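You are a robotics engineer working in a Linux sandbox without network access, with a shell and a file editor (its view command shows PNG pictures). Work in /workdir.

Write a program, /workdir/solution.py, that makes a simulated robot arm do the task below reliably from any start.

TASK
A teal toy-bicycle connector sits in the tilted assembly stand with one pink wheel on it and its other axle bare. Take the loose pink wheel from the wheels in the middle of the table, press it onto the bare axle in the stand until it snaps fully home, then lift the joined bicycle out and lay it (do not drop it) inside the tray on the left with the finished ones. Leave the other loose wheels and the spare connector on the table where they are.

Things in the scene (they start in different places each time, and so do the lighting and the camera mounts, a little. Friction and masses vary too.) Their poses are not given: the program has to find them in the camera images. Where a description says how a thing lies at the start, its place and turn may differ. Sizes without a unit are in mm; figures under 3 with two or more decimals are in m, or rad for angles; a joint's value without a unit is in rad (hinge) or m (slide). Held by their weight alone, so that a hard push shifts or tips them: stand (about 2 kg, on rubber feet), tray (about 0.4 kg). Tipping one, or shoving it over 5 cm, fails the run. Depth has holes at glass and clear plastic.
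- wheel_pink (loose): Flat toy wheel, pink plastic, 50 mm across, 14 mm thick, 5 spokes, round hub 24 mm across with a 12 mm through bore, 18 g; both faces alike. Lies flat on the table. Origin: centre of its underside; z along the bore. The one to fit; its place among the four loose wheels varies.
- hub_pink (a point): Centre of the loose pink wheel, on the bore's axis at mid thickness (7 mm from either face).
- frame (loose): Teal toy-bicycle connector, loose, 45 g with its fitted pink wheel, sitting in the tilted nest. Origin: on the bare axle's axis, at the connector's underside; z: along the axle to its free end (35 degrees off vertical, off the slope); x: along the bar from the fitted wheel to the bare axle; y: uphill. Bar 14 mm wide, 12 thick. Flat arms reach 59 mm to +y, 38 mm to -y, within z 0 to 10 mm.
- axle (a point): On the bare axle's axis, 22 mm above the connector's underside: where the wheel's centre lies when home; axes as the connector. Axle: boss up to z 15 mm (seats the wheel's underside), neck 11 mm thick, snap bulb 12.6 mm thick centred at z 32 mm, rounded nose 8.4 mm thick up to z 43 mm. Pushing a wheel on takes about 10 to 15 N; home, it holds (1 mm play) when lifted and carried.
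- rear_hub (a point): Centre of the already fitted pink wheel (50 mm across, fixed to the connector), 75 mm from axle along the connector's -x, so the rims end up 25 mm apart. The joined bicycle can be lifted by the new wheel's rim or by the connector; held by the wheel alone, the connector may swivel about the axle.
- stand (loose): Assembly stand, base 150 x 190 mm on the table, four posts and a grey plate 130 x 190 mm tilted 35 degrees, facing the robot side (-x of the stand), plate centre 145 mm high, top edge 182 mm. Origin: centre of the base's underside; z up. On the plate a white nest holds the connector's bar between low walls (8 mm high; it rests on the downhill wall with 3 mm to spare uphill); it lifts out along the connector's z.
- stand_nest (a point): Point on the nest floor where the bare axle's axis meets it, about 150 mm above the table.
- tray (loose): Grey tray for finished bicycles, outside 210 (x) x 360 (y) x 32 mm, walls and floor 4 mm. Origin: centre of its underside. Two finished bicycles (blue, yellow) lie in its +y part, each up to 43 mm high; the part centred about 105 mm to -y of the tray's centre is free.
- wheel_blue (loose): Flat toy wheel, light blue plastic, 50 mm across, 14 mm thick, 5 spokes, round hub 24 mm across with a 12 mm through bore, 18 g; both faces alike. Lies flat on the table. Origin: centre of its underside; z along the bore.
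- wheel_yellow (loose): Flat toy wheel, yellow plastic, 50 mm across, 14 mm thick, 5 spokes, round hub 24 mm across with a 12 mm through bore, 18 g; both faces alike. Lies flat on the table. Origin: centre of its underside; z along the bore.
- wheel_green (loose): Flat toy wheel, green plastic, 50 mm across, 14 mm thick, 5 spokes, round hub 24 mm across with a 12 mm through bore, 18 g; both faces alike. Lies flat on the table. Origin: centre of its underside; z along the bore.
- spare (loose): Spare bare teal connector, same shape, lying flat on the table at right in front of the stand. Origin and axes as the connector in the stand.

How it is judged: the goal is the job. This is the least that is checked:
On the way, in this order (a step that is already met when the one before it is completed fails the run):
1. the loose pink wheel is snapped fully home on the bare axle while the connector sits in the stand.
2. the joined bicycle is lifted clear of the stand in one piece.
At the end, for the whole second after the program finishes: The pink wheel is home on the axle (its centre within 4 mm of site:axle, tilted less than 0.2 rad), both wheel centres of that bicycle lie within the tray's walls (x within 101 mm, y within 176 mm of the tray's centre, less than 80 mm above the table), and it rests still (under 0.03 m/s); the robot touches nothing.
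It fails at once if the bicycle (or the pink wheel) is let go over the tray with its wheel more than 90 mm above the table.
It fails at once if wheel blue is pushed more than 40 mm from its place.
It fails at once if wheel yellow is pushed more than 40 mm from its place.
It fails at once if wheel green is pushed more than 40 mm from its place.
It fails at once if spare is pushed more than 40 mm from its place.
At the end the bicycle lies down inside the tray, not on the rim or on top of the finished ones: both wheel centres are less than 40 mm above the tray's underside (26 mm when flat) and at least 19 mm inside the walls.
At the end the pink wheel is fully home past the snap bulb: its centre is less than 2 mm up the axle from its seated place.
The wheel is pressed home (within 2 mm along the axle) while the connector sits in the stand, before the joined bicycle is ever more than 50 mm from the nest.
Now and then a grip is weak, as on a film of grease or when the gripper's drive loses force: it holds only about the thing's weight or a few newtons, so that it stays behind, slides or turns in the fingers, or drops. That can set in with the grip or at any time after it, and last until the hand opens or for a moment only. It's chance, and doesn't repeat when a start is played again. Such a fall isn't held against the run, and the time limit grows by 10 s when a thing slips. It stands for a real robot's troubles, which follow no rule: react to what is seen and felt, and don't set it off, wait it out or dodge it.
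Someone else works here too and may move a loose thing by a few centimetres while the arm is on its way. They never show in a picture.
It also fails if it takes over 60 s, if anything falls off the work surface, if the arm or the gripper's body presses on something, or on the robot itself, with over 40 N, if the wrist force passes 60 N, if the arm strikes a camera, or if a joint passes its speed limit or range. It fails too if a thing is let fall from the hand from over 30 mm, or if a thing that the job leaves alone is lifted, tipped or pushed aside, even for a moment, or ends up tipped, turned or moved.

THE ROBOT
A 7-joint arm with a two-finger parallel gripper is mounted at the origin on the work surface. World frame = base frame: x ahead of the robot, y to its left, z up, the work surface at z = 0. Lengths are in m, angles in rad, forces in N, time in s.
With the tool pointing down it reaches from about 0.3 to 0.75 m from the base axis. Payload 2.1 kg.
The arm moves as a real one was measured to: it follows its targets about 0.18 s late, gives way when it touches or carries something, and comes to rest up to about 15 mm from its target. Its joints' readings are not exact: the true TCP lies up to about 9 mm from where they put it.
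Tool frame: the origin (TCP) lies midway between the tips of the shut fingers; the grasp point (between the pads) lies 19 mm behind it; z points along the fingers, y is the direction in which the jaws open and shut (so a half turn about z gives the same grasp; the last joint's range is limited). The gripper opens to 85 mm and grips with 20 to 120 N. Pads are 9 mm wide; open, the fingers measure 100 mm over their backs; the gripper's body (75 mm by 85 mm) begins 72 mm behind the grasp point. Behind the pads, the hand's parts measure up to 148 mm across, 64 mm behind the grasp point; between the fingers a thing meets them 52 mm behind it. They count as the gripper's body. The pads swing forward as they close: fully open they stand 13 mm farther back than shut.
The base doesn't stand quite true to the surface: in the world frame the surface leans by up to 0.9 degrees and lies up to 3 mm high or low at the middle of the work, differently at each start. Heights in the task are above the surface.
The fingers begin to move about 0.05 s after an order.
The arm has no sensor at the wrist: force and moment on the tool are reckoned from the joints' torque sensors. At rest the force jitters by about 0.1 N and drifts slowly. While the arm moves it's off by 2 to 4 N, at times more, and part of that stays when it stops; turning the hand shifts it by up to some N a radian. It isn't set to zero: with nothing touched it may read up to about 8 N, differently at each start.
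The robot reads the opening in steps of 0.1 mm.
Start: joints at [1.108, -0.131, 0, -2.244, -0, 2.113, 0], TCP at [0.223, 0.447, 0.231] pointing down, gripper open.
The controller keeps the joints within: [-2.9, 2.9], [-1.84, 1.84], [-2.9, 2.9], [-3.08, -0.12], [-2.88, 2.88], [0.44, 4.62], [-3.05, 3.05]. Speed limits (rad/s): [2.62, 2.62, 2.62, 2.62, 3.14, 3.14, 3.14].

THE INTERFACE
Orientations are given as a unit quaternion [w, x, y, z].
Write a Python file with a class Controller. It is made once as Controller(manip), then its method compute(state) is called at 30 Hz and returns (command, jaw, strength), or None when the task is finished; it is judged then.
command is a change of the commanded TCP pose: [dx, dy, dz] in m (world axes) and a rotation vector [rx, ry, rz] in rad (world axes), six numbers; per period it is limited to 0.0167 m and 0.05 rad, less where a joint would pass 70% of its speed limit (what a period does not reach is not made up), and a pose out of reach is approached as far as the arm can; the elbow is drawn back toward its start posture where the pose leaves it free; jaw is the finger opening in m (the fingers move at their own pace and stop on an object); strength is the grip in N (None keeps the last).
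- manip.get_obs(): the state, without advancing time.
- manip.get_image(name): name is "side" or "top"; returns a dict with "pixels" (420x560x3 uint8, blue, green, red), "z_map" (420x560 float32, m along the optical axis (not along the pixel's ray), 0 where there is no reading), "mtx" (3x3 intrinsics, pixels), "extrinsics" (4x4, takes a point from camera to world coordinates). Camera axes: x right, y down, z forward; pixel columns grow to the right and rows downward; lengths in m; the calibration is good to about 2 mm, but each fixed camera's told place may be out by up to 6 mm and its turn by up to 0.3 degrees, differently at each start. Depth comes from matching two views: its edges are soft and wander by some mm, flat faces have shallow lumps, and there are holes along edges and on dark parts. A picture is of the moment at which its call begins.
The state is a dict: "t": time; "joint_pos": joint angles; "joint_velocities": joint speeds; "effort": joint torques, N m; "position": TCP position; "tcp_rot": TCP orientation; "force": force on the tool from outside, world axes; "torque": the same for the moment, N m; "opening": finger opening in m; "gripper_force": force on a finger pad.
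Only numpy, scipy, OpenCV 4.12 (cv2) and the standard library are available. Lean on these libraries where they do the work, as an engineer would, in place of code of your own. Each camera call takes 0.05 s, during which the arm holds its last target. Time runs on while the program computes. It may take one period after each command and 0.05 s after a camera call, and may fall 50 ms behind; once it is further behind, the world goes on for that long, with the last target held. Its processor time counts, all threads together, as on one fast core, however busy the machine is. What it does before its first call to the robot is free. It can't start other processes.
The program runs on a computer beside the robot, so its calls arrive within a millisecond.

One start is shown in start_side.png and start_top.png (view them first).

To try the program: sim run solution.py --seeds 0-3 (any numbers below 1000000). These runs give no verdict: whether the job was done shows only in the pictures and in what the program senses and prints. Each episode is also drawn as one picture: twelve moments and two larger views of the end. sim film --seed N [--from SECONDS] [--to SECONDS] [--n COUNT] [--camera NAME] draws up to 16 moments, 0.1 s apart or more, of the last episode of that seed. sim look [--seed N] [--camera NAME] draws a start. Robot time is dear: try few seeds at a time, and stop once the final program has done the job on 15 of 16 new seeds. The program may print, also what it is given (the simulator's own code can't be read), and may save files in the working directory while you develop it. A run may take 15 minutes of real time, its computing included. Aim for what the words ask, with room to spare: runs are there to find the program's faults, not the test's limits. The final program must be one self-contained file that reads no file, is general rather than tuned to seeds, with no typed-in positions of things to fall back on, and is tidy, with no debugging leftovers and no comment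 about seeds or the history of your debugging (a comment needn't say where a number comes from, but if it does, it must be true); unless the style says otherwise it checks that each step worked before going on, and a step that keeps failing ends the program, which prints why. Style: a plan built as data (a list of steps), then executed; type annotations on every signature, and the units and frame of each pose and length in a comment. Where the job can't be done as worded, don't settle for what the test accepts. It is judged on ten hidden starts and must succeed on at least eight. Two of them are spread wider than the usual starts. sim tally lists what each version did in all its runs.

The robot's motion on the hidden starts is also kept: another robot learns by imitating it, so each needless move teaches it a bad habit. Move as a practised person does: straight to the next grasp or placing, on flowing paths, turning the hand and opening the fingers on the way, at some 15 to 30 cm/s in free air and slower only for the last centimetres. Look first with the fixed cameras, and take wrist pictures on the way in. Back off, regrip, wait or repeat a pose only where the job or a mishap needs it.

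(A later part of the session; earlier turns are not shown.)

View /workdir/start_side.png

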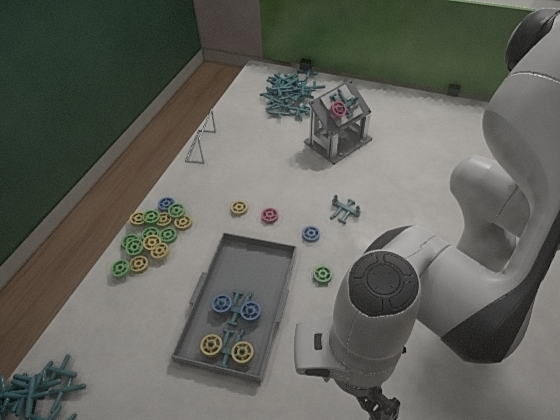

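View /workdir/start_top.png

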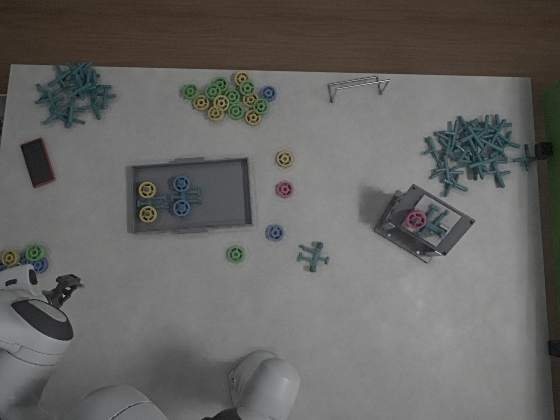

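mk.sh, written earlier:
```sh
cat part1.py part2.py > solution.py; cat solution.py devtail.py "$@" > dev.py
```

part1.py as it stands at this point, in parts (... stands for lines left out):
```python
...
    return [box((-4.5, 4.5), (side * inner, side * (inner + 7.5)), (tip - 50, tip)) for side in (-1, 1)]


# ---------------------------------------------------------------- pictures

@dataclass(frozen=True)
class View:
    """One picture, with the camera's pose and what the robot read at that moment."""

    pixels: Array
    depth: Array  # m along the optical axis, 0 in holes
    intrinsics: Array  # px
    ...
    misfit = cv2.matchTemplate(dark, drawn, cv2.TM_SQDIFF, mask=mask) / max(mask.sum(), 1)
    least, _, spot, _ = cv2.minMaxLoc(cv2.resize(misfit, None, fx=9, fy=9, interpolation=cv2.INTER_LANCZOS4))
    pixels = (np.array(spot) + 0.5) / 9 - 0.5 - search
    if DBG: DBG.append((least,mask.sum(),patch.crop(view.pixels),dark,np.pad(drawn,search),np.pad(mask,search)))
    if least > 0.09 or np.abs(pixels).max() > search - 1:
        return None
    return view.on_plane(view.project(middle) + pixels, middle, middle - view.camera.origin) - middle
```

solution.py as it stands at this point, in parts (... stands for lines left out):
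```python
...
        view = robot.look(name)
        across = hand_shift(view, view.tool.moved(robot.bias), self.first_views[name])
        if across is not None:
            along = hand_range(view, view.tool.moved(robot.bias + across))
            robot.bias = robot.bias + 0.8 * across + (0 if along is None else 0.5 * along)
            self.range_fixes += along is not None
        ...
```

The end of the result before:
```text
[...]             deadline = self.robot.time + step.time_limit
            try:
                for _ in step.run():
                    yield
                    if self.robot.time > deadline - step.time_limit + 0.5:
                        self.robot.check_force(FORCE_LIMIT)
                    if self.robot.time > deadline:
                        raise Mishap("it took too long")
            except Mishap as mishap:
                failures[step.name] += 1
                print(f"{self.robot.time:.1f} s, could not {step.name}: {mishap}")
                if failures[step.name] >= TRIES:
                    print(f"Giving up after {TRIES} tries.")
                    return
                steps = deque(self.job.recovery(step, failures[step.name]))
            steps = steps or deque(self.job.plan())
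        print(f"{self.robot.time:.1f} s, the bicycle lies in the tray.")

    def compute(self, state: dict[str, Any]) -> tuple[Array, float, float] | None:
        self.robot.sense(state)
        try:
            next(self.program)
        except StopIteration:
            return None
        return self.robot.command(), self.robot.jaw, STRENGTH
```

View /workdir/start_side.png

View /workdir/start_top.png

```bash
cd /workdir && sed -n 277,298p part1.py; cat ed.py show.py crops.py; sim tally; sim --help
```

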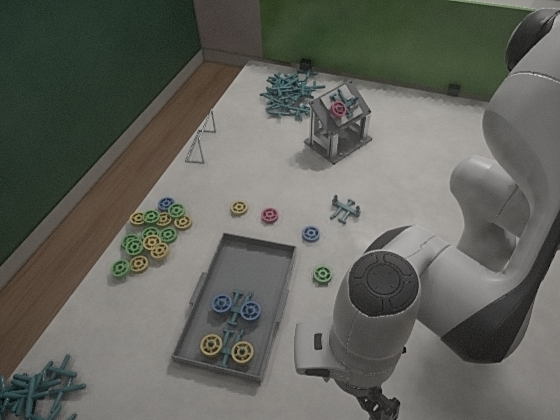

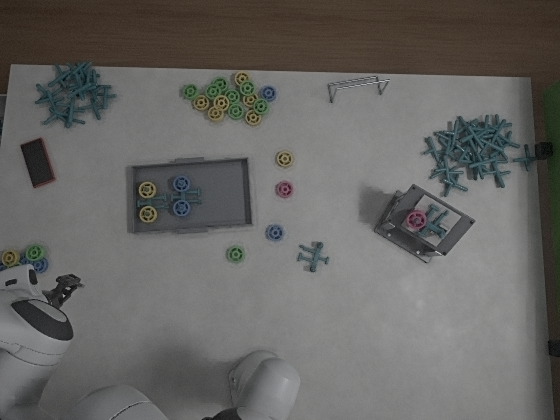

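```text
    def near(self, solid: Solid, margin: int) -> Array:
        """Mask of the pixels within a margin (px) of a solid."""
        disc = cv2.getStructuringElement(cv2.MORPH_ELLIPSE, (2 * margin + 1,) * 2)
        return cv2.dilate(self.draw([solid])[0], disc) > 0.3

    def colour_misfit(self, layers: Sequence[Solid], mask: Array, veil: Array | float = 0.0,
                      backdrop: View | None = None) -> Array:
        """What is left of the pink channel once each layer is given its best-fitting tint.

        veil is the share of each pixel that something grey hides; backdrop is a picture without the layers.
        """
        shares = [cv2.GaussianBlur(share * (1 - veil), (0, 0), COLOUR_BLUR)[mask] for share in self.draw(layers)]
        if backdrop:
            shares.append((self.crop(backdrop.pink) * (1 - veil))[mask] * (1 - sum(shares)))
        seen = self.crop(self.view.pink)[mask]
        basis = np.column_stack([*shares, np.ones(len(seen))])
        tints = np.linalg.solve(basis.T @ basis + 1e-3 * np.eye(basis.shape[1]), basis.T @ seen)
        return basis @ tints - seen


COLOUR_BLUR = 1.85  # px; the cameras blur colour more than brightness
PINK = 0.12  # the pink channel above which a pixel is on a pink wheel
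def edit(path,*pairs):
    s=open(path).read()
    for p in pairs:
        if len(p)==2:
            assert s.count(p[0])==1,(s.count(p[0]),p[0]);s=s.replace(*p)
        else:
            a=s.index(p[0]);b=s.index(p[1],a);s=s[:a]+p[2]+s[b:]
    open(path,'w').write(s)
import sys,pickle
from solution import *
np.set_printoptions(precision=1,suppress=True,linewidth=220,sign=' ')
from u import rd;log,shots=rd(sys.argv[1]);every=int(sys.argv[2]);steps=sys.argv[3:]
for i,l in enumerate(log):
    if i%every or (steps and not any(s in l['step'] for s in steps)) or l['conn'] is None:continue
    tool=Pose(*l['tool']);C=Pose(*l['conn']);h=(tool@GRIP.inverse()).origin;e=difference(Pose(*l['ideal']),tool)
    loc=np.linalg.norm(h-C.origin)<.12;A=C.axes if loc else np.eye(3)
    print(f"{l['t']:5.2f} {l['step'][:14]:14s}",'C' if loc else 'T',(C.inverse()(h) if loc else h)*1e3,'err',e[:3]@A*1e3,np.degrees(e[3:]@A),'F',l['F']@A,'bias',l['bias']@A*1e3,f"op {l['opening']*1e3:.1f} g {l['gripper_force']:.0f}")
import sys
from u import *
from u import rd;log,shots=rd(sys.argv[1]);t=[]
N=int(sys.argv[2]) if len(sys.argv)>2 else 50
for im in shots:
    if im['st']['t']<.3 or (len(sys.argv)>3 and not any(s in im['step'] for s in sys.argv[3:])):continue
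    u,v=proj(im,im['st']['position']).astype(int)
    a=cv2.copyMakeBorder(im['pixels'],200,200,200,200,0)[v+200-N:v+200+N,u+200-N:u+200+N]
    a=cv2.resize(cv2.convertScaleAbs(a,alpha=1.4),(320,320),interpolation=cv2.INTER_CUBIC);cv2.putText(a,f"{im['st']['t']:.1f} {im['name']} {im['step']}",(3,14),0,.45,(0,0,255));t.append(a)
while len(t)%6:t.append(t[0]*0)
cv2.imwrite('pics/z.png',np.vstack([np.hstack(t[i:i+6]) for i in range(0,len(t),6)]))
version 1, cap.py: 1 runs, on seeds 0; peak wrist force 0 N, highest fall 0 mm, largest shift of a thing to be left alone 0 mm
version 2, cap.py: 11 runs, on seeds 1-11; peak wrist force 0 N, highest fall 0 mm, largest shift of a thing to be left alone 0 mm
version 3, ex1.py: 1 runs, on seeds 0; peak wrist force 15 N, highest fall 0 mm, largest shift of a thing to be left alone 0 mm
version 4, dev.py: 1 runs, on seeds 0; peak wrist force 25 N, highest fall 3 mm, largest shift of a thing to be left alone 0 mm
version 5, dev.py: 3 runs, on seeds 1-3; peak wrist force 61 N, highest fall 2 mm, largest shift of a thing to be left alone 0 mm
version 6, dev.py: 2 runs, on seeds 1-2; peak wrist force 17 N, highest fall 2 mm, largest shift of a thing to be left alone 0 mm
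The program as it stands hasn't run.
usage: sim [-h] {run,look,film,tally} ...

positional arguments:
  {run,look,film,tally}

options:
  -h, --help            show this help message and exit
```

```bash
cd /workdir && export OPENBLAS_NUM_THREADS=1 && python3 - <<'E'
from ed import edit
edit('part1.py',("DBG=[]\n",""),("    if DBG: DBG.append((least,mask.sum(),patch.crop(view.pixels),dark,np.pad(drawn,search),np.pad(mask,search)))\n",""),
("COLOUR_BLUR = 1.85  # px; the cameras blur colour more than brightness\nPINK = 0.12  # the pink channel above which a pixel is on a pink wheel\n\n\n",""),
("# ---------------------------------------------------------------- pictures\n\n","# ---------------------------------------------------------------- pictures\n\nCOLOUR_BLUR = 1.85  # px; the cameras blur colour more than brightness\nPINK = 0.12  # the pink channel above which a pixel is on a pink wheel\n\n\n"))
edit('part2.py',("along = hand_range(view, view.tool.moved(robot.bias + across))","along = hand_range(view, view.tool.moved(robot.bias + across)) if name == \"side\" else None"))
E
sh mk.sh && sim run dev.py --seeds 4-5
```

```text
seed 4: ran (14.81 s, 0.11 s of it while the program computed)
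  peaks (forces smoothed over 0.04 s; joint_speed as a share of its limit): {'wrist_N': 12.84, 'joint_speed': 0.71}
  printed:
    log 5
    13.5 s, the bicycle lies in the tray.
seed 5: ran (14.9 s, 0.13 s of it while the program computed)
  peaks (forces smoothed over 0.04 s; joint_speed as a share of its limit): {'wrist_N': 21.29, 'joint_speed': 0.64}
  printed:
    log 4
    13.6 s, the bicycle lies in the tray.
seed 4 drawn, picture: /workdir/pics/film_21_4.png
seed 5 drawn, picture: /workdir/pics/film_21_5.png
2 run
```

View /workdir/pics/film_21_4.png

View /workdir/pics/film_21_5.png

```bash
cd /workdir && export OPENBLAS_NUM_THREADS=1 && python3 show.py 4 3 | cut -c1-190
```

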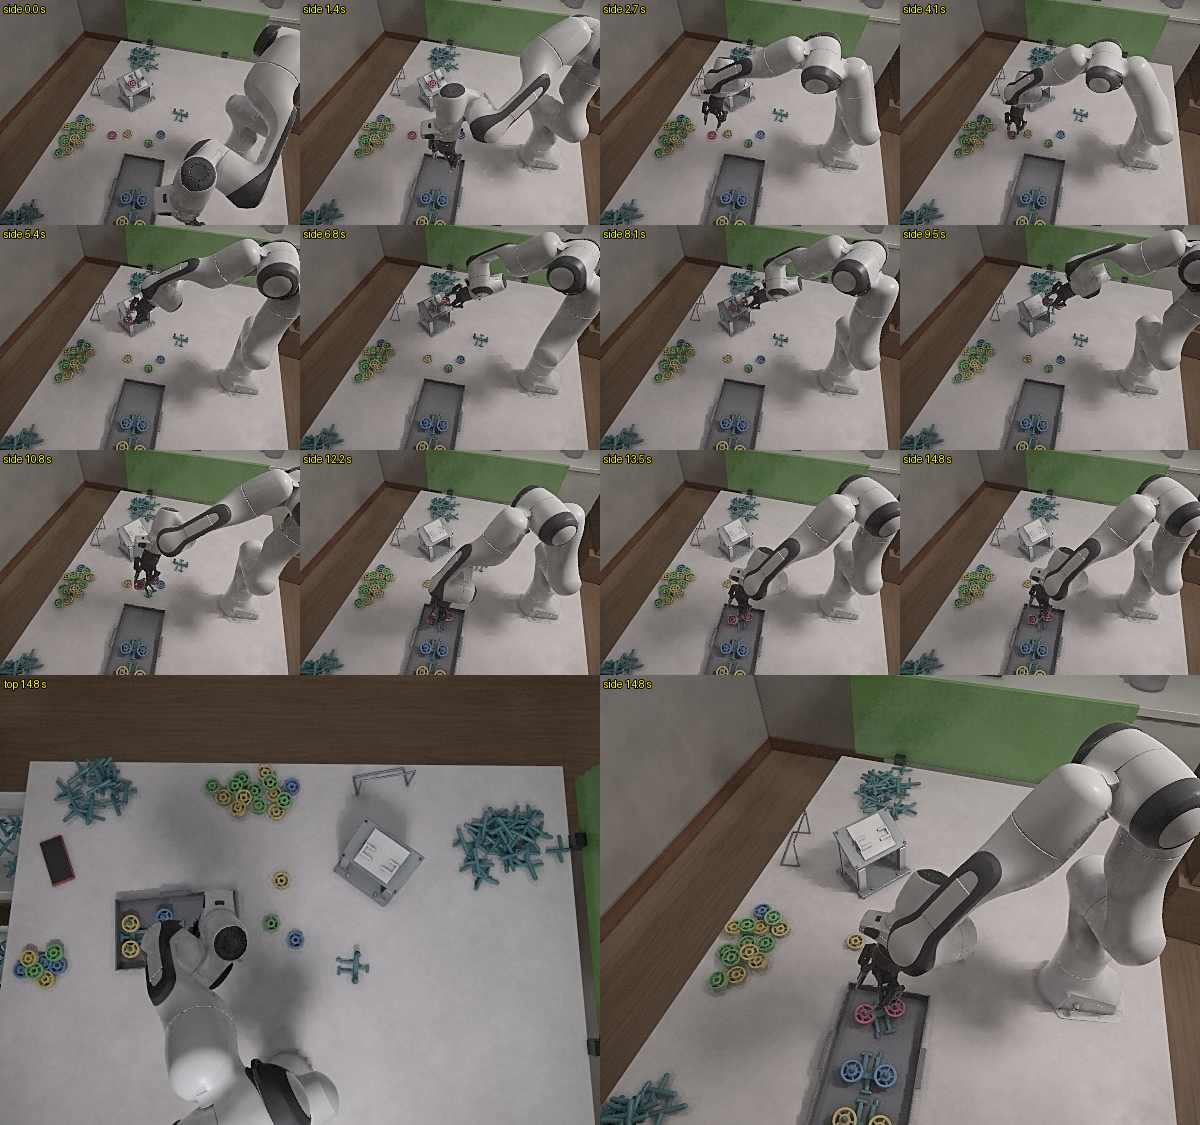

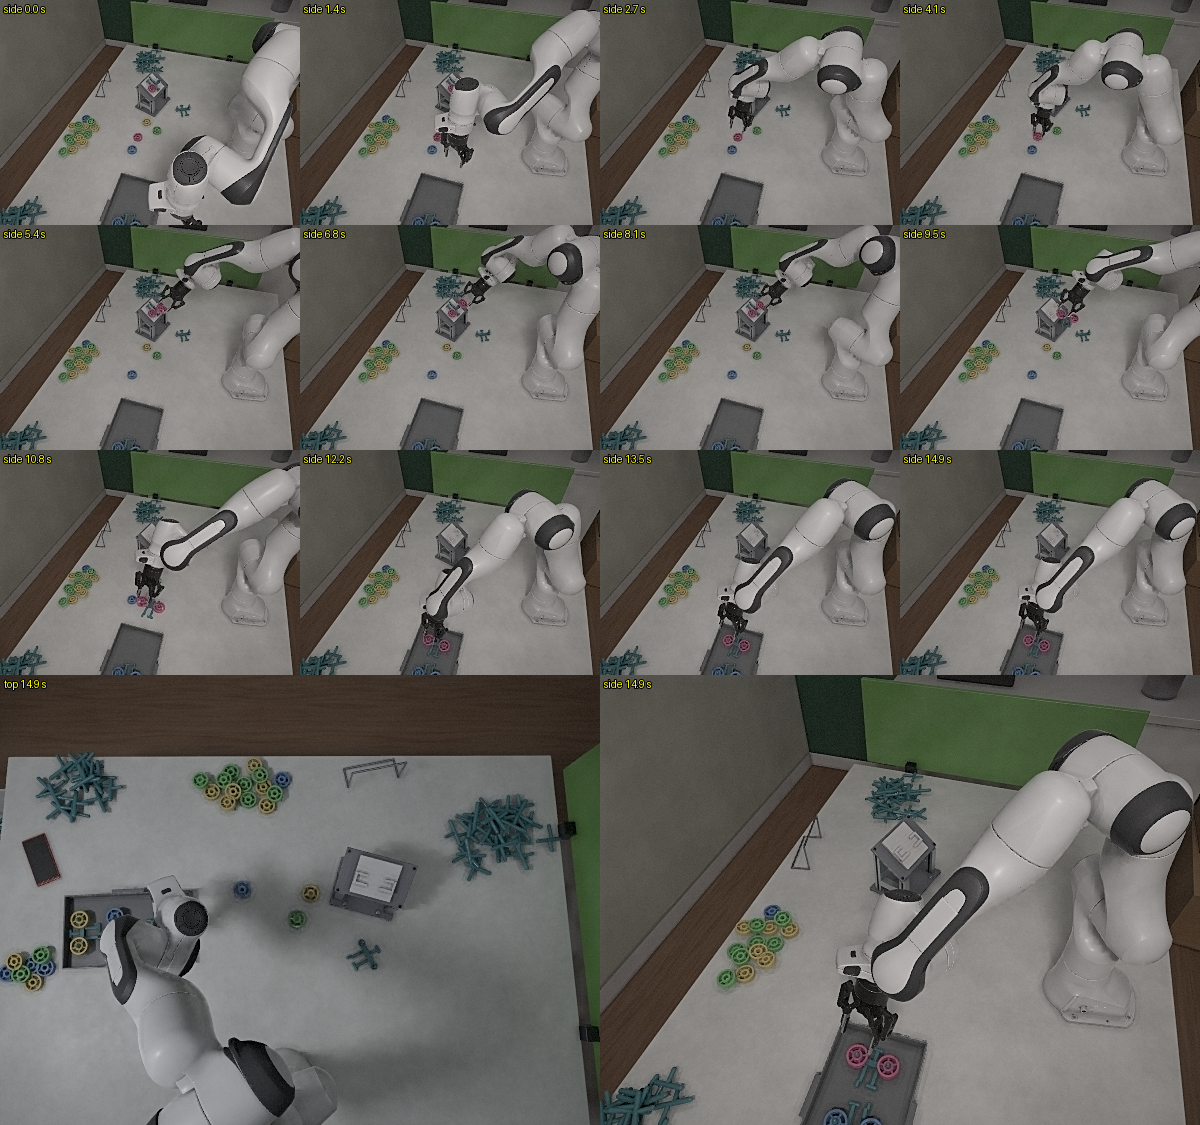

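```text
 0.43 reach for the  T [ 223.3  451.   232.8] err [-0.6  0.8  0. ] [-0.  0. -0.] F [-0.4 -1.5 -0.6] bias [ 0.  0.  0.] op 83.7 g 0
 0.53 reach for the  T [ 225.3  449.5  232.6] err [-3.6  6.  -0.2] [-0.1  0.1 -0.2] F [-2.6  1.  -1.1] bias [ 0.  0.  0.] op 70.4 g 0
 0.63 reach for the  T [ 236.1  438.7  231.1] err [-1.5  7.1 -1.6] [-0.4  0.2 -0.4] F [-1.5 -0.6 -1.4] bias [ 0.  0.  0.] op 70.0 g 0
 0.73 reach for the  T [ 252.   421.8  230.5] err [ 3.   5.7 -1.9] [-0.5  0.2 -0.6] F [-0.6 -1.9 -1. ] bias [ 0.  0.  0.] op 70.0 g 0
 0.83 reach for the  T [ 267.7  402.3  230.9] err [ 4.8  5.2 -0.9] [-0.6  0.2 -0.7] F [-1.3 -1.4  0.4] bias [ 0.  0.  0.] op 70.0 g 0
 0.93 reach for the  T [ 284.2  380.2  231.1] err [ 5.8  4.4  0.3] [-0.6  0.2 -0.8] F [-0.4 -2.3 -0.6] bias [ 0.  0.  0.] op 70.0 g 0
 1.03 reach for the  T [ 301.1  356.2  230.5] err [ 6.5  2.6  1.1] [-0.6  0.3 -0.8] F [ 0.2 -1.8 -0.5] bias [ 0.  0.  0.] op 70.0 g 0
 1.13 reach for the  T [ 317.6  331.7  228.8] err [ 6.5  0.7  1.3] [-0.6  0.3 -0.9] F [-0.  -3.3  0.8] bias [ 0.  0.  0.] op 70.0 g 0
 1.23 reach for the  T [ 333.3  307.3  226.3] err [ 5.7 -1.   1.2] [-0.6  0.4 -0.8] F [-0.8 -2.7 -0.3] bias [ 0.  0.  0.] op 70.0 g 0
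 1.33 reach for the  T [ 348.5  283.   222.9] err [ 4.5 -2.7  0.8] [-0.7  0.3 -0.7] F [-0.2 -2.5 -1.1] bias [ 0.  0.  0.] op 70.0 g 0
 1.43 reach for the  T [ 363.4  259.2  218.9] err [ 3.  -3.9  0.5] [-0.7  0.3 -0.5] F [-0.1 -3.5 -0.3] bias [ 0.  0.  0.] op 70.0 g 0
 1.53 reach for the  T [ 377.8  236.4  214.3] err [ 1.1 -4.2  0.3] [-0.5  0.4 -0.4] F [-0.9 -3.3  0.1] bias [ 0.  0.  0.] op 70.0 g 0
 1.63 reach for the  T [ 392.2  214.   209. ] err [-0.7 -4.2  0.3] [-0.3  0.4 -0.4] F [ 0.5 -2.7  0.1] bias [ 0.  0.  0.] op 70.0 g 0
 1.73 reach for the  T [ 406.2  192.3  203.6] err [-2.9 -3.6  1.2] [ 0.   0.3 -0.3] F [-1.4 -2.5 -0.5] bias [ 0.  0.  0.] op 70.0 g 0
 1.83 reach for the  T [ 419.7  170.8  197. ] err [-5.3 -3.2  2.1] [ 0.5  0.3 -0.3] F [-0.9 -3.5 -1.1] bias [ 0.  0.  0.] op 70.0 g 0
 1.93 reach for the  T [ 432.1  151.2  187.9] err [-8.7 -1.2  1.9] [ 1.   0.4 -0.2] F [-0.6 -3.3 -0.1] bias [ 0.  0.  0.] op 70.0 g 0
 2.03 reach for the  T [ 445.5  132.3  177.5] err [-10.6   1.    2.1] [ 1.5  0.6 -0.2] F [-0.7 -3.  -0.7] bias [ 0.  0.  0.] op 70.0 g 0
 2.13 reach for the  T [ 460.2  113.2  164.8] err [-10.7   2.2   2. ] [ 2.1  0.5 -0.5] F [-0.8 -3.8 -0.2] bias [ 0.  0.  0.] op 70.0 g 0
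 2.28 reach for the  T [ 474.8   87.8  141.9] err [-16.    2.6   1.4] [ 2.9  1.3 -1.1] F [-0.4 -4.6 -1. ] bias [-0.1  2.3  0.6] op 70.0 g 0
 2.38 reach for the  T [ 486.5   73.1  131.7] err [-14.4   2.7   8.2] [ 2.3  0.6 -0.8] F [-1.2 -5.4  0.7] bias [-0.1  2.3  0.6] op 70.0 g 0
 2.53 reach for the  T [ 510.6   59.9  114.8] err [-3.4  5.6 21.5] [ 1.  -1.  -0.3] F [-0.2 -4.8  2.4] bias [ 0.4  4.1 -0.3] op 70.0 g 0
 2.63 reach for the  T [ 517.6   51.9   94.9] err [-0.8  4.5 17.3] [-0.5 -0.8  0.4] F [ 0.3 -4.4  1. ] bias [ 0.4  4.1 -0.3] op 70.0 g 0
 2.73 reach for the  T [ 519.8   49.2   72.9] err [-0.8  4.   9. ] [-1.  -0.4  0.6] F [-0.3 -4.  -0.4] bias [-0.3  6.4  1.7] op 70.0 g 0
 2.88 grasp the whee T [ 518.3   39.6   41.4] err [-4.6 -1.6 -3.5] [-1.7  0.6  0.8] F [-1.  -3.6 -1.2] bias [-0.3  6.4  1.7] op 70.0 g 0
 2.98 grasp the whee T [ 519.6   37.5   30.2] err [-3.  -1.8 -5.7] [-1.3  0.6  0.8] F [ 1.3 -3.6 -0.6] bias [-0.3  6.4  1.7] op 70.0 g 0
 3.13 grasp the whee T [ 520.1   35.6   21.4] err [-1.8 -2.4 -4.2] [-0.6  0.3  0.6] F [-0.2 -3.7 -0.6] bias [ 0.   6.3  1.2] op 70.0 g 0
 3.23 grasp the whee T [ 519.6   35.1   18. ] err [-1.9 -2.7 -2.5] [-0.4  0.3  0.5] F [ 0.2 -4.9  0.1] bias [ 0.   6.3  1.2] op 70.0 g 0
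 3.33 grasp the whee T [ 520.5   37.2   14. ] err [-0.8 -0.5 -1.8] [-0.2  0.1  0.4] F [-1.4 -4.4 -0.3] bias [ 0.   6.3  1.2] op 70.0 g 0
 3.43 grasp the whee T [ 521.2   38.2   10.5] err [-0.1  0.5 -1.8] [-0.1  0.   0.3] F [-1.  -4.3 -0.9] bias [ 0.   6.3  1.2] op 70.0 g 0
 3.53 grasp the whee T [ 521.3   38.4    8.3] err [-0.   0.7 -1.5] [ 0.  0. -0.] F [-0.9 -4.5 -1.6] bias [ 0.   6.3  1.2] op 70.0 g 0
 3.63 grasp the whee T [ 521.5   38.3    6.8] err [ 0.2  0.5 -1.3] [ 0.1 -0.  -0.1] F [-1.  -4.6 -1.6] bias [ 0.   6.3  1.2] op 59.1 g 0
 3.73 grasp the whee T [ 522.2   38.4    7.7] err [ 1.   0.6  0.3] [ 0.2 -0.2  0.1] F [-1.2 -4.2 -2.3] bias [ 0.   6.3  1.2] op 45.9 g 85
 3.83 carry the whee T [ 523.6   37.9    9.3] err [ 2.4  0.2  2.2] [ 0.2 -0.5  0.2] F [-1.1 -5.7 -1.4] bias [ 0.   6.3  1.2] op 45.9 g 84
 3.93 carry the whee T [ 523.    37.7    7.7] err [ 1.7 -0.  -0.4] [ 0.1 -0.3  0.2] F [-1.3 -5.6 -1.7] bias [ 0.   6.3  1.2] op 45.9 g 84
 4.03 carry the whee T [ 522.6   37.7    8.1] err [ 1.4  0.  -4.2] [-0.  -0.   0.3] F [-1.4 -5.4 -1.7] bias [ 0.   6.3  1.2] op 45.9 g 84
 4.13 carry the whee T [ 523.3   36.8   14.6] err [ 2.3 -0.2 -6.8] [-0.2  0.1  0.4] F [-1.  -5.1 -2.5] bias [ 0.   6.3  1.2] op 45.9 g 84
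 4.23 carry the whee T [ 524.4   35.5   28.2] err [ 3.9  0.1 -7.9] [-0.3  0.2  0.4] F [-0.8 -4.6 -2.5] bias [ 0.   6.3  1.2] op 45.9 g 84
 4.33 carry the whee T [ 525.5   31.4   48.2] err [ 6.3  0.  -7.9] [-0.5  0.2  0.4] F [ 0.1 -3.4 -1.1] bias [ 0.   6.3  1.2] op 45.9 g 84
 4.43 carry the whee T [ 525.6   24.2   73.7] err [ 8.9  0.2 -5.9] [-0.4  0.4  0.4] F [ 2.2 -3.3  0.2] bias [ 0.   6.3  1.2] op 45.9 g 84
 4.53 carry the whee T [ 523.9   13.1  101.7] err [10.8 -0.2 -2.2] [-0.2  0.4  0.2] F [ 0.5 -3.7 -0. ] bias [ 0.   6.3  1.2] op 45.9 g 84
 4.63 carry the whee T [519.5  -1.8 128.4] err [11.1 -1.1  1.4] [-0.   0.4  0. ] F [ 1.1 -3.9  0.2] bias [ 0.   6.3  1.2] op 45.9 g 84
 4.73 carry the whee T [512.7 -19.  151.9] err [ 9.7 -1.6  3.6] [ 0.3  0.5 -0.5] F [ 0.5 -3.3 -0.8] bias [ 0.   6.3  1.2] op 45.9 g 84
 4.83 carry the whee T [504.5 -37.9 171.8] err [ 7.5 -1.4  4.4] [ 0.5  0.5 -0.6] F [-0.6 -3.3 -1.1] bias [ 0.   6.3  1.2] op 45.9 g 84
 4.93 carry the whee T [495.7 -58.5 188.7] err [ 5.2 -0.9  4.5] [ 0.6  0.5 -0.7] F [-2.2 -2.6 -0.3] bias [ 0.   6.3  1.2] op 45.9 g 84
 5.03 carry the whee T [486.5 -81.2 203. ] err [ 2.8 -0.8  4.3] [ 0.7  0.5 -0.7] F [-0.5 -1.1 -0.3] bias [ 0.   6.3  1.2] op 45.9 g 84
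 5.13 carry the whee T [ 477.1 -105.3  214.8] err [ 0.1 -1.   3.8] [ 0.7  0.4 -0.7] F [-1.  -2.7 -0.6] bias [ 0.   6.3  1.2] op 45.9 g 84
 5.23 carry the whee T [ 467.7 -129.6  224.2] err [-2.6 -0.3  3.2] [ 0.6  0.4 -0.5] F [-1.9 -3.2  0.1] bias [ 0.   6.3  1.2] op 45.9 g 84
 5.33 carry the whee T [ 459.7 -154.6  231.7] err [-4.5  0.1  3. ] [ 0.4  0.1 -0.6] F [-0.5 -4.1 -1.5] bias [ 0.   6.3  1.2] op 45.9 g 84
 5.43 carry the whee T [ 451.8 -176.4  235.7] err [-7.3  2.7  2. ] [ 0.6 -0.  -0.5] F [-1.3 -3.8 -3.2] bias [ 0.   6.3  1.2] op 45.9 g 84
 5.53 carry the whee T [ 446.6 -196.1  238.6] err [-8.5  5.3  2.6] [ 0.8 -0.4 -0.3] F [-1.4 -4.6 -2.4] bias [ 0.   6.3  1.2] op 45.9 g 84
 5.63 carry the whee T [ 444.4 -214.7  240.5] err [-8.4  6.4  4.6] [ 0.9 -0.9 -0.2] F [-2.2 -5.2 -2.2] bias [ 0.   6.3  1.2] op 45.9 g 84
 5.73 carry the whee C [-27.1  -6.8 113.7] err [-3.3 -4.5 10.2] [ 0.7  0.8 -0.8] F [ 4.4  0.1 -0.6] bias [-6.1 -0.7  1.9] op 45.9 g 84
 5.83 carry the whee C [-13.6  -5.  106.7] err [-1.5 -3.9  9.4] [ 0.7  0.8 -0.7] F [ 5.8 -1.5  0.3] bias [-6.1 -0.7  1.9] op 45.9 g 84
 5.93 carry the whee C [-5.1 -3.7 96.8] err [-0.1 -3.2  6.6] [ 0.5  0.6 -0.5] F [ 4.  -1.6 -0.2] bias [-6.1 -0.7  1.9] op 45.9 g 84
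 6.13 line the wheel C [  0.7   0.5  76.9] err [ 0.5 -1.1 -2.8] [-0.4 -0.1  0.4] F [ 3.5 -1.2 -1.4] bias [-4.7  2.4  1.2] op 45.9 g 84
 6.23 line the wheel C [  0.5   0.4  72.5] err [ 0.4 -0.3 -4.5] [-0.7 -0.3  0.7] F [ 3.9 -1.  -1.3] bias [-4.7  2.4  1.2] op 45.9 g 84
 6.33 line the wheel C [  0.5   1.3  71.4] err [ 0.5  1.1 -1.7] [-0.1 -0.2  0.4] F [ 3.5 -1.7 -0.6] bias [-4.7  2.4  1.2] op 45.9 g 84
 6.53 line the wheel C [ 0.7 -1.6 67. ] err [ 0.7 -1.7  1. ] [ 0.   0.1  0. ] F [ 2.7 -1.  -1. ] bias [-4.7  2.7  1.6] op 45.9 g 84
 6.63 line the wheel C [-0.7 -2.9 63.7] err [-0.7 -3.   0.5] [-0.2  0.1  0.2] F [ 3.6 -1.2 -1.4] bias [-4.7  2.7  1.6] op 45.9 g 84
 6.73 line the wheel C [-1.1 -3.  61.1] err [-1.1 -3.1  1.1] [-0.3  0.2  0.2] F [ 4.4 -0.3 -1.2] bias [-4.7  2.7  1.6] op 45.9 g 84
 6.83 line the wheel C [-0.3 -2.4 59.1] err [-0.3 -2.4  1.4] [-0.3  0.1  0.3] F [ 4.5 -0.7 -1.5] bias [-4.7  2.7  1.6] op 45.9 g 84
 6.93 line the wheel C [ 1.2 -1.3 57. ] err [ 1.2 -1.3  0.6] [-0.2 -0.4  0.4] F [ 4.  -1.2 -1.2] bias [-4.7  2.7  1.6] op 45.9 g 84
 7.03 press the whee C [ 0.1 -1.1 55.7] err [ 0.1 -1.2  0.2] [-0.3 -0.3  0.5] F [ 4.  -1.7 -1.6] bias [-4.7  2.7  1.6] op 45.9 g 84
 7.13 press the whee C [ 0.3 -1.6 54.9] err [ 0.3 -1.7  0.9] [-0.3 -0.3  0.5] F [ 4.1 -1.9 -1.3] bias [-4.7  2.7  1.6] op 45.9 g 84
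 7.23 press the whee C [ 1.6 -0.5 53.8] err [ 1.6 -0.5  2.2] [-0.2 -0.5  0.4] F [ 4.5 -2.1 -1.2] bias [-4.7  2.7  1.6] op 45.9 g 84
 7.33 press the whee C [  2.1   1.   51.9] err [ 2.1  1.   3.4] [-0.  -0.8  0.5] F [ 4.8 -3.  -1. ] bias [-4.7  2.7  1.6] op 45.9 g 84
 7.43 press the whee C [  1.8   1.5  49.8] err [ 1.9  1.5  4.7] [ 0.2 -0.9  1. ] F [ 4.7 -2.4 -1.2] bias [-4.7  2.7  1.6] op 45.9 g 84
 7.53 press the whee C [  1.3   1.5  48. ] err [ 1.3  1.5  6.4] [-0.  -0.7  0.5] F [ 3.9 -2.3 -1.1] bias [-4.7  2.7  1.6] op 45.9 g 84
 7.63 press the whee C [  1.8   0.9  45.8] err [ 1.9  0.9  7.7] [-0.1 -0.6  0.5] F [ 4.4 -2.3 -1.2] bias [-4.7  2.7  1.6] op 45.9 g 84
 7.73 press the whee C [  1.5   0.5  42.9] err [ 1.5  0.6  8.3] [-0.  -0.3  0.2] F [ 4.7 -2.6 -0.5] bias [-4.7  2.7  1.6] op 45.9 g 84
 7.83 press the whee C [  0.6   0.5  39.6] err [ 0.5  0.6  8.6] [ 0.1 -0.1  0.1] F [ 5.1 -1.3  2.6] bias [-4.7  2.7  1.6] op 45.9 g 84
 7.93 press the whee C [  0.5   0.6  36.4] err [ 0.5  0.7  8.9] [ 0.1  0.  -0.1] F [ 5.3 -1.2  2.2] bias [-4.7  2.7  1.6] op 45.9 g 84
 8.03 press the whee C [  0.5   0.7  33.1] err [ 0.5  0.8  9.1] [ 0.1  0.1 -0.1] F [ 4.8 -1.2  2.2] bias [-4.7  2.7  1.6] op 45.9 g 84
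 8.13 press the whee C [  0.5   0.7  29.8] err [ 0.4  0.8  9.3] [ 0.1  0.1 -0.1] F [ 4.2 -1.6  2.9] bias [-4.7  2.7  1.6] op 45.9 g 84
 8.23 press the whee C [  0.5   0.7  26.5] err [ 0.4  0.8  9.5] [ 0.1  0.1 -0.1] F [ 4.6 -1.3  1.4] bias [-4.7  2.7  1.6] op 45.9 g 84
 8.33 press the whee C [-0.1  0.2 22.8] err [-0.1  0.3  9.2] [ 0.  0. -0.] F [ 4.1 -0.6  0.3] bias [-4.7  2.7  1.6] op 45.9 g 84
 8.43 press the whee C [-0.1  0.9 21.2] err [ 0.1  0.1 -0.1] [ 0.1  0.3 -0. ] F [ 3.9 -3.6 21.4] bias [-4.7  2.7  1.6] op 45.9 g 86
 8.63 lift the bicyc C [-0.7  1.2 21.1] err [-0.4  1.  -0.6] [ 0.1  0.6 -0.3] F [ 4.2 -2.8  4.6] bias [-4.9  1.9  1.5] op 45.9 g 84
 8.73 lift the bicyc C [-2.1  1.7 23.5] err [-1.7  1.6 -5.5] [ 0.2  0.6 -0.3] F [ 4.  -1.8 -3.3] bias [-4.9  1.9  1.5] op 45.9 g 84
 8.83 lift the bicyc C [-4.6  4.9 34.8] err [-3.2  5.2 -7.1] [ 0.8  0.7 -0.6] F [ 4.6 -1.6 -2.1] bias [-4.9  1.9  1.5] op 45.9 g 84
 8.93 lift the bicyc C [-6.7  6.7 52.7] err [-1.2  8.1 -6.1] [ 1.1  1.  -0.6] F [ 5.4 -1.8 -2.2] bias [-4.9  1.9  1.5] op 45.9 g 84
 9.03 lift the bicyc C [-12.4   4.3  72.1] err [ 3.5  8.6 -5.7] [ 0.9  1.1 -0.4] F [ 5.3 -2.3 -0.8] bias [-4.9  1.9  1.5] op 45.9 g 84
 9.13 lift the bicyc C [-27.1  -3.3  87.5] err [ 6.   5.7 -7.8] [ 0.3  0.9 -0.2] F [ 4.  -1.3 -0.2] bias [-4.9  1.9  1.5] op 45.9 g 84
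 9.23 lift the bicyc C [-51.4 -10.4  99.8] err [  3.1   4.5 -10. ] [ 0.2  1.  -0.1] F [ 5.3 -0.9 -1.2] bias [-4.9  1.9  1.5] op 45.9 g 84
 9.33 lift the bicyc T [ 450.6 -179.7  232.2] err [ 8.9 -1.7 -4.9] [ 0.8 -0.7  0.7] F [-1.1 -4.5 -0.2] bias [ 2.   4.6  2.3] op 45.9 g 84
 9.43 lift the bicyc T [ 445.3 -149.1  238.4] err [ 7.7  1.8 -2.1] [ 0.9 -0.9  1. ] F [-2.1 -3.9 -1.9] bias [ 2.   4.6  2.3] op 45.9 g 84
 9.53 lift the bicyc T [ 440.2 -120.6  243.3] err [ 5.7  2.7  0.8] [ 0.9 -1.2  0.9] F [-1.5 -5.3 -1. ] bias [ 2.   4.6  2.3] op 45.9 g 84
 9.63 lift the bicyc T [435.6 -92.4 245.9] err [ 3.6  3.1  2.5] [ 0.9 -1.3  0.8] F [-0.2 -3.   0.1] bias [ 2.   4.6  2.3] op 45.9 g 84
 9.73 lift the bicyc T [431.7 -64.5 246.1] err [ 1.8  3.2  2.7] [ 0.7 -1.2  0.6] F [-0.7 -3.6 -0.4] bias [ 2.   4.6  2.3] op 45.9 g 84
 9.83 lift the bicyc T [428.4 -37.3 244.9] err [ 0.3  2.5  2.4] [ 0.5 -1.1  0.4] F [-0.8 -3.2 -0.4] bias [ 2.   4.6  2.3] op 45.9 g 84
 9.93 lift the bicyc T [424.6 -12.6 242.3] err [-2.1 -0.6  1.3] [ 0.1 -0.9  0.2] F [ 0.  -5.  -1.6] bias [ 2.   4.6  2.3] op 45.9 g 84
10.03 lift the bicyc T [ 421.8   12.9  239.4] err [-3.4 -2.9  0.6] [-0.1 -0.7 -0. ] F [-0.3 -5.1 -1.6] bias [ 2.   4.6  2.3] op 45.9 g 84
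10.13 lift the bicyc T [ 421.    40.2  236.8] err [-3.1 -3.4  0.9] [-0.1 -0.6 -0.2] F [ 0.5 -3.8 -1.9] bias [ 2.   4.6  2.3] op 45.9 g 84
10.23 lift the bicyc T [ 420.2   68.2  233.4] err [-2.8 -3.   1. ] [-0.  -0.3 -0.2] F [ 1.2 -4.1 -1.2] bias [ 2.   4.6  2.3] op 45.9 g 84
10.33 carry the bicy T [ 417.9   95.9  228.6] err [-2.1 -2.4  0.8] [-0.  -0.  -0.2] F [ 0.5 -4.9 -0.7] bias [ 0.1  4.   1.8] op 45.9 g 84
10.48 carry the bicy T [ 419.   135.8  222. ] err [-1.  -1.8  1.2] [-0.1  0.1 -0.1] F [ 0.2 -2.3 -1.7] bias [ 0.1  4.   1.8] op 45.9 g 84
10.58 carry the bicy T [ 420.5  160.8  217.5] err [-0.9 -3.6  3.5] [ 0.1 -0.1 -0.4] F [ 0.7 -6.  -0.8] bias [ 0.1  4.   1.8] op 45.9 g 84
10.68 carry the bicy T [ 420.9  190.   209.2] err [-3.  -2.2  4.3] [ 0.2 -0.3 -0.4] F [-0.5 -3.9 -0.6] bias [ 0.1  4.   1.8] op 45.9 g 84
10.78 carry the bicy T [ 421.9  217.4  198.6] err [-5.4 -1.2  4.4] [ 0.1 -0.2 -0.3] F [-1.  -3.9  0.8] bias [ 0.1  4.   1.8] op 45.9 g 84
10.88 carry the bicy T [ 425.7  242.2  187.2] err [-5.7 -1.3  5.6] [ 0.1 -0.2 -0.3] F [-0.5 -4.7  0.5] bias [ 0.1  4.   1.8] op 45.9 g 84
10.98 carry the bicy T [ 430.5  265.4  173.7] err [-5.3 -1.5  6.5] [ 0.3 -0.  -0.6] F [-0.5 -3.7 -0.1] bias [ 0.1  4.   1.8] op 45.9 g 84
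11.08 carry the bicy T [ 435.3  287.2  157.5] err [-4.8 -0.7  6.4] [ 0.3  0.1 -0.6] F [ 0.8 -3.8 -0.7] bias [ 0.1  4.   1.8] op 45.9 g 84
11.18 carry the bicy T [ 439.7  306.   139.1] err [-4.4  0.5  4.8] [ 0.2  0.2 -0.6] F [ 0.3 -3.5 -2. ] bias [ 0.1  4.   1.8] op 45.9 g 84
11.28 carry the bicy T [ 443.5  320.4  119.6] err [-3.7  1.4  2.2] [ 0.1  0.4 -0.5] F [ 0.2 -3.1 -1.1] bias [ 0.1  4.   1.8] op 45.9 g 84
11.38 carry the bicy T [ 446.7  330.   100.6] err [-2.8  1.7 -0.5] [-0.   0.5 -0.5] F [ 0.1 -2.7 -1.7] bias [ 0.1  4.   1.8] op 45.9 g 84
11.48 carry the bicy T [ 449.2  335.6   83.6] err [-1.7  1.4 -2.9] [-0.1  0.5 -0.5] F [-0.2 -2.7 -0.9] bias [ 0.1  4.   1.8] op 45.9 g 84
11.58 lay the bicycl T [ 447.1  338.5   70.9] err [-0.7  1.  -4.6] [-0.2  0.5 -0.4] F [ 0.3 -2.8 -1.4] bias [-3.8  4.3  3.1] op 45.9 g 84
11.73 lay the bicycl T [ 448.7  339.8   57.6] err [-1.5  0.9 -5. ] [-0.4  0.4 -0.3] F [-1.4 -3.5 -0.3] bias [-3.8  4.3  3.1] op 45.9 g 84
11.83 lay the bicycl T [ 451.4  340.4   53.3] err [-0.   1.3 -1.7] [-0.1  0.2 -0.1] F [-2.1 -3.5 -0.2] bias [-3.8  4.3  3.1] op 45.9 g 84
11.93 lay the bicycl T [ 453.6  339.7   48.1] err [ 1.7  0.6  0.4] [ 0.1  0.  -0.2] F [-1.  -3.9 -0.9] bias [-3.8  4.3  3.1] op 45.9 g 84
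12.03 lay the bicycl T [ 453.6  338.8   40.8] err [ 1.5 -0.4 -0.5] [ 0.   0.  -0.1] F [-0.3 -3.9 -0.5] bias [-3.8  4.3  3.1] op 45.9 g 84
12.13 lay the bicycl T [ 453.   339.    34.3] err [ 0.9 -0.2 -2. ] [-0.1  0.1 -0.1] F [ 0.3 -4.2 -1.2] bias [-3.8  4.3  3.1] op 45.9 g 84
12.23 lay the bicycl T [ 453.   339.5   30.3] err [ 0.8  0.4 -2.5] [-0.1  0.  -0. ] F [ 0.4 -3.5 -0.6] bias [-3.8  4.3  3.1] op 45.9 g 84
12.33 lay the bicycl T [ 453.2  339.9   27.9] err [ 1.   0.7 -2.4] [ 0. -0. -0.] F [-1.  -4.2 -0.5] bias [-3.8  4.3  3.1] op 45.9 g 84
12.43 let go         T [ 453.5  340.    26.9] err [ 0.3  0.2  0.2] [ 0.1 -0.1  0. ] F [-0.1 -4.1 -0.5] bias [-3.8  4.3  3.1] op 45.9 g 84
12.53 let go         T [ 453.6  340.1   26.8] err [ 0.4  0.4  0.1] [ 0.1 -0.1  0. ] F [-0.7 -4.3 -0.6] bias [-3.8  4.3  3.1] op 56.9 g 0
12.63 let go         T [ 453.6  340.2   26.8] err [ 0.4  0.4  0.1] [ 0.1 -0.1  0. ] F [-0.5 -4.3 -0.3] bias [-3.8  4.3  3.1] op 69.6 g 0
12.73 let go         T [ 453.6  340.2   26.8] err [ 0.5  0.4 -0. ] [ 0.1 -0.1  0.1] F [-0.7 -4.2 -0.7] bias [-3.8  4.3  3.1] op 70.0 g 0
12.83 let go         T [ 453.7  340.2   26.9] err [ 0.5  0.4 -1.8] [ 0.  -0.1  0.1] F [-0.9 -4.2 -0.6] bias [-3.8  4.3  3.1] op 70.0 g 0
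12.93 let go         T [ 454.9  341.    29.1] err [ 1.7  1.2 -5.3] [-0.1 -0.1  0.2] F [-0.6 -4.1 -2.1] bias [-3.8  4.3  3.1] op 70.0 g 0
13.03 let go         T [ 457.8  342.3   37.5] err [ 4.6  2.6 -6.9] [-0.2 -0.2  0.2] F [-0.3 -4.4 -2.4] bias [-3.8  4.3  3.1] op 70.0 g 0
13.13 let go         T [ 459.8  343.1   51.8] err [ 6.7  3.3 -5.1] [-0.  -0.3  0.2] F [-0.5 -4.9 -2.9] bias [-3.8  4.3  3.1] op 70.0 g 0
13.23 let go         T [ 460.3  342.8   68.1] err [ 7.2  3.1 -1.3] [ 0.2 -0.4  0.2] F [ 0.2 -4.6 -1. ] bias [-3.8  4.3  3.1] op 70.0 g 0
13.33 let go         T [ 458.8  342.4   82.5] err [ 5.8  2.7  2.1] [ 0.3 -0.4  0.2] F [ 1.2 -4.7 -1. ] bias [-3.8  4.3  3.1] op 70.0 g 0
13.43 let go         T [ 456.2  341.6   92.3] err [ 3.2  2.   3.8] [ 0.3 -0.3  0.1] F [-0.5 -5.3 -1.2] bias [-3.8  4.3  3.1] op 70.0 g 0
```

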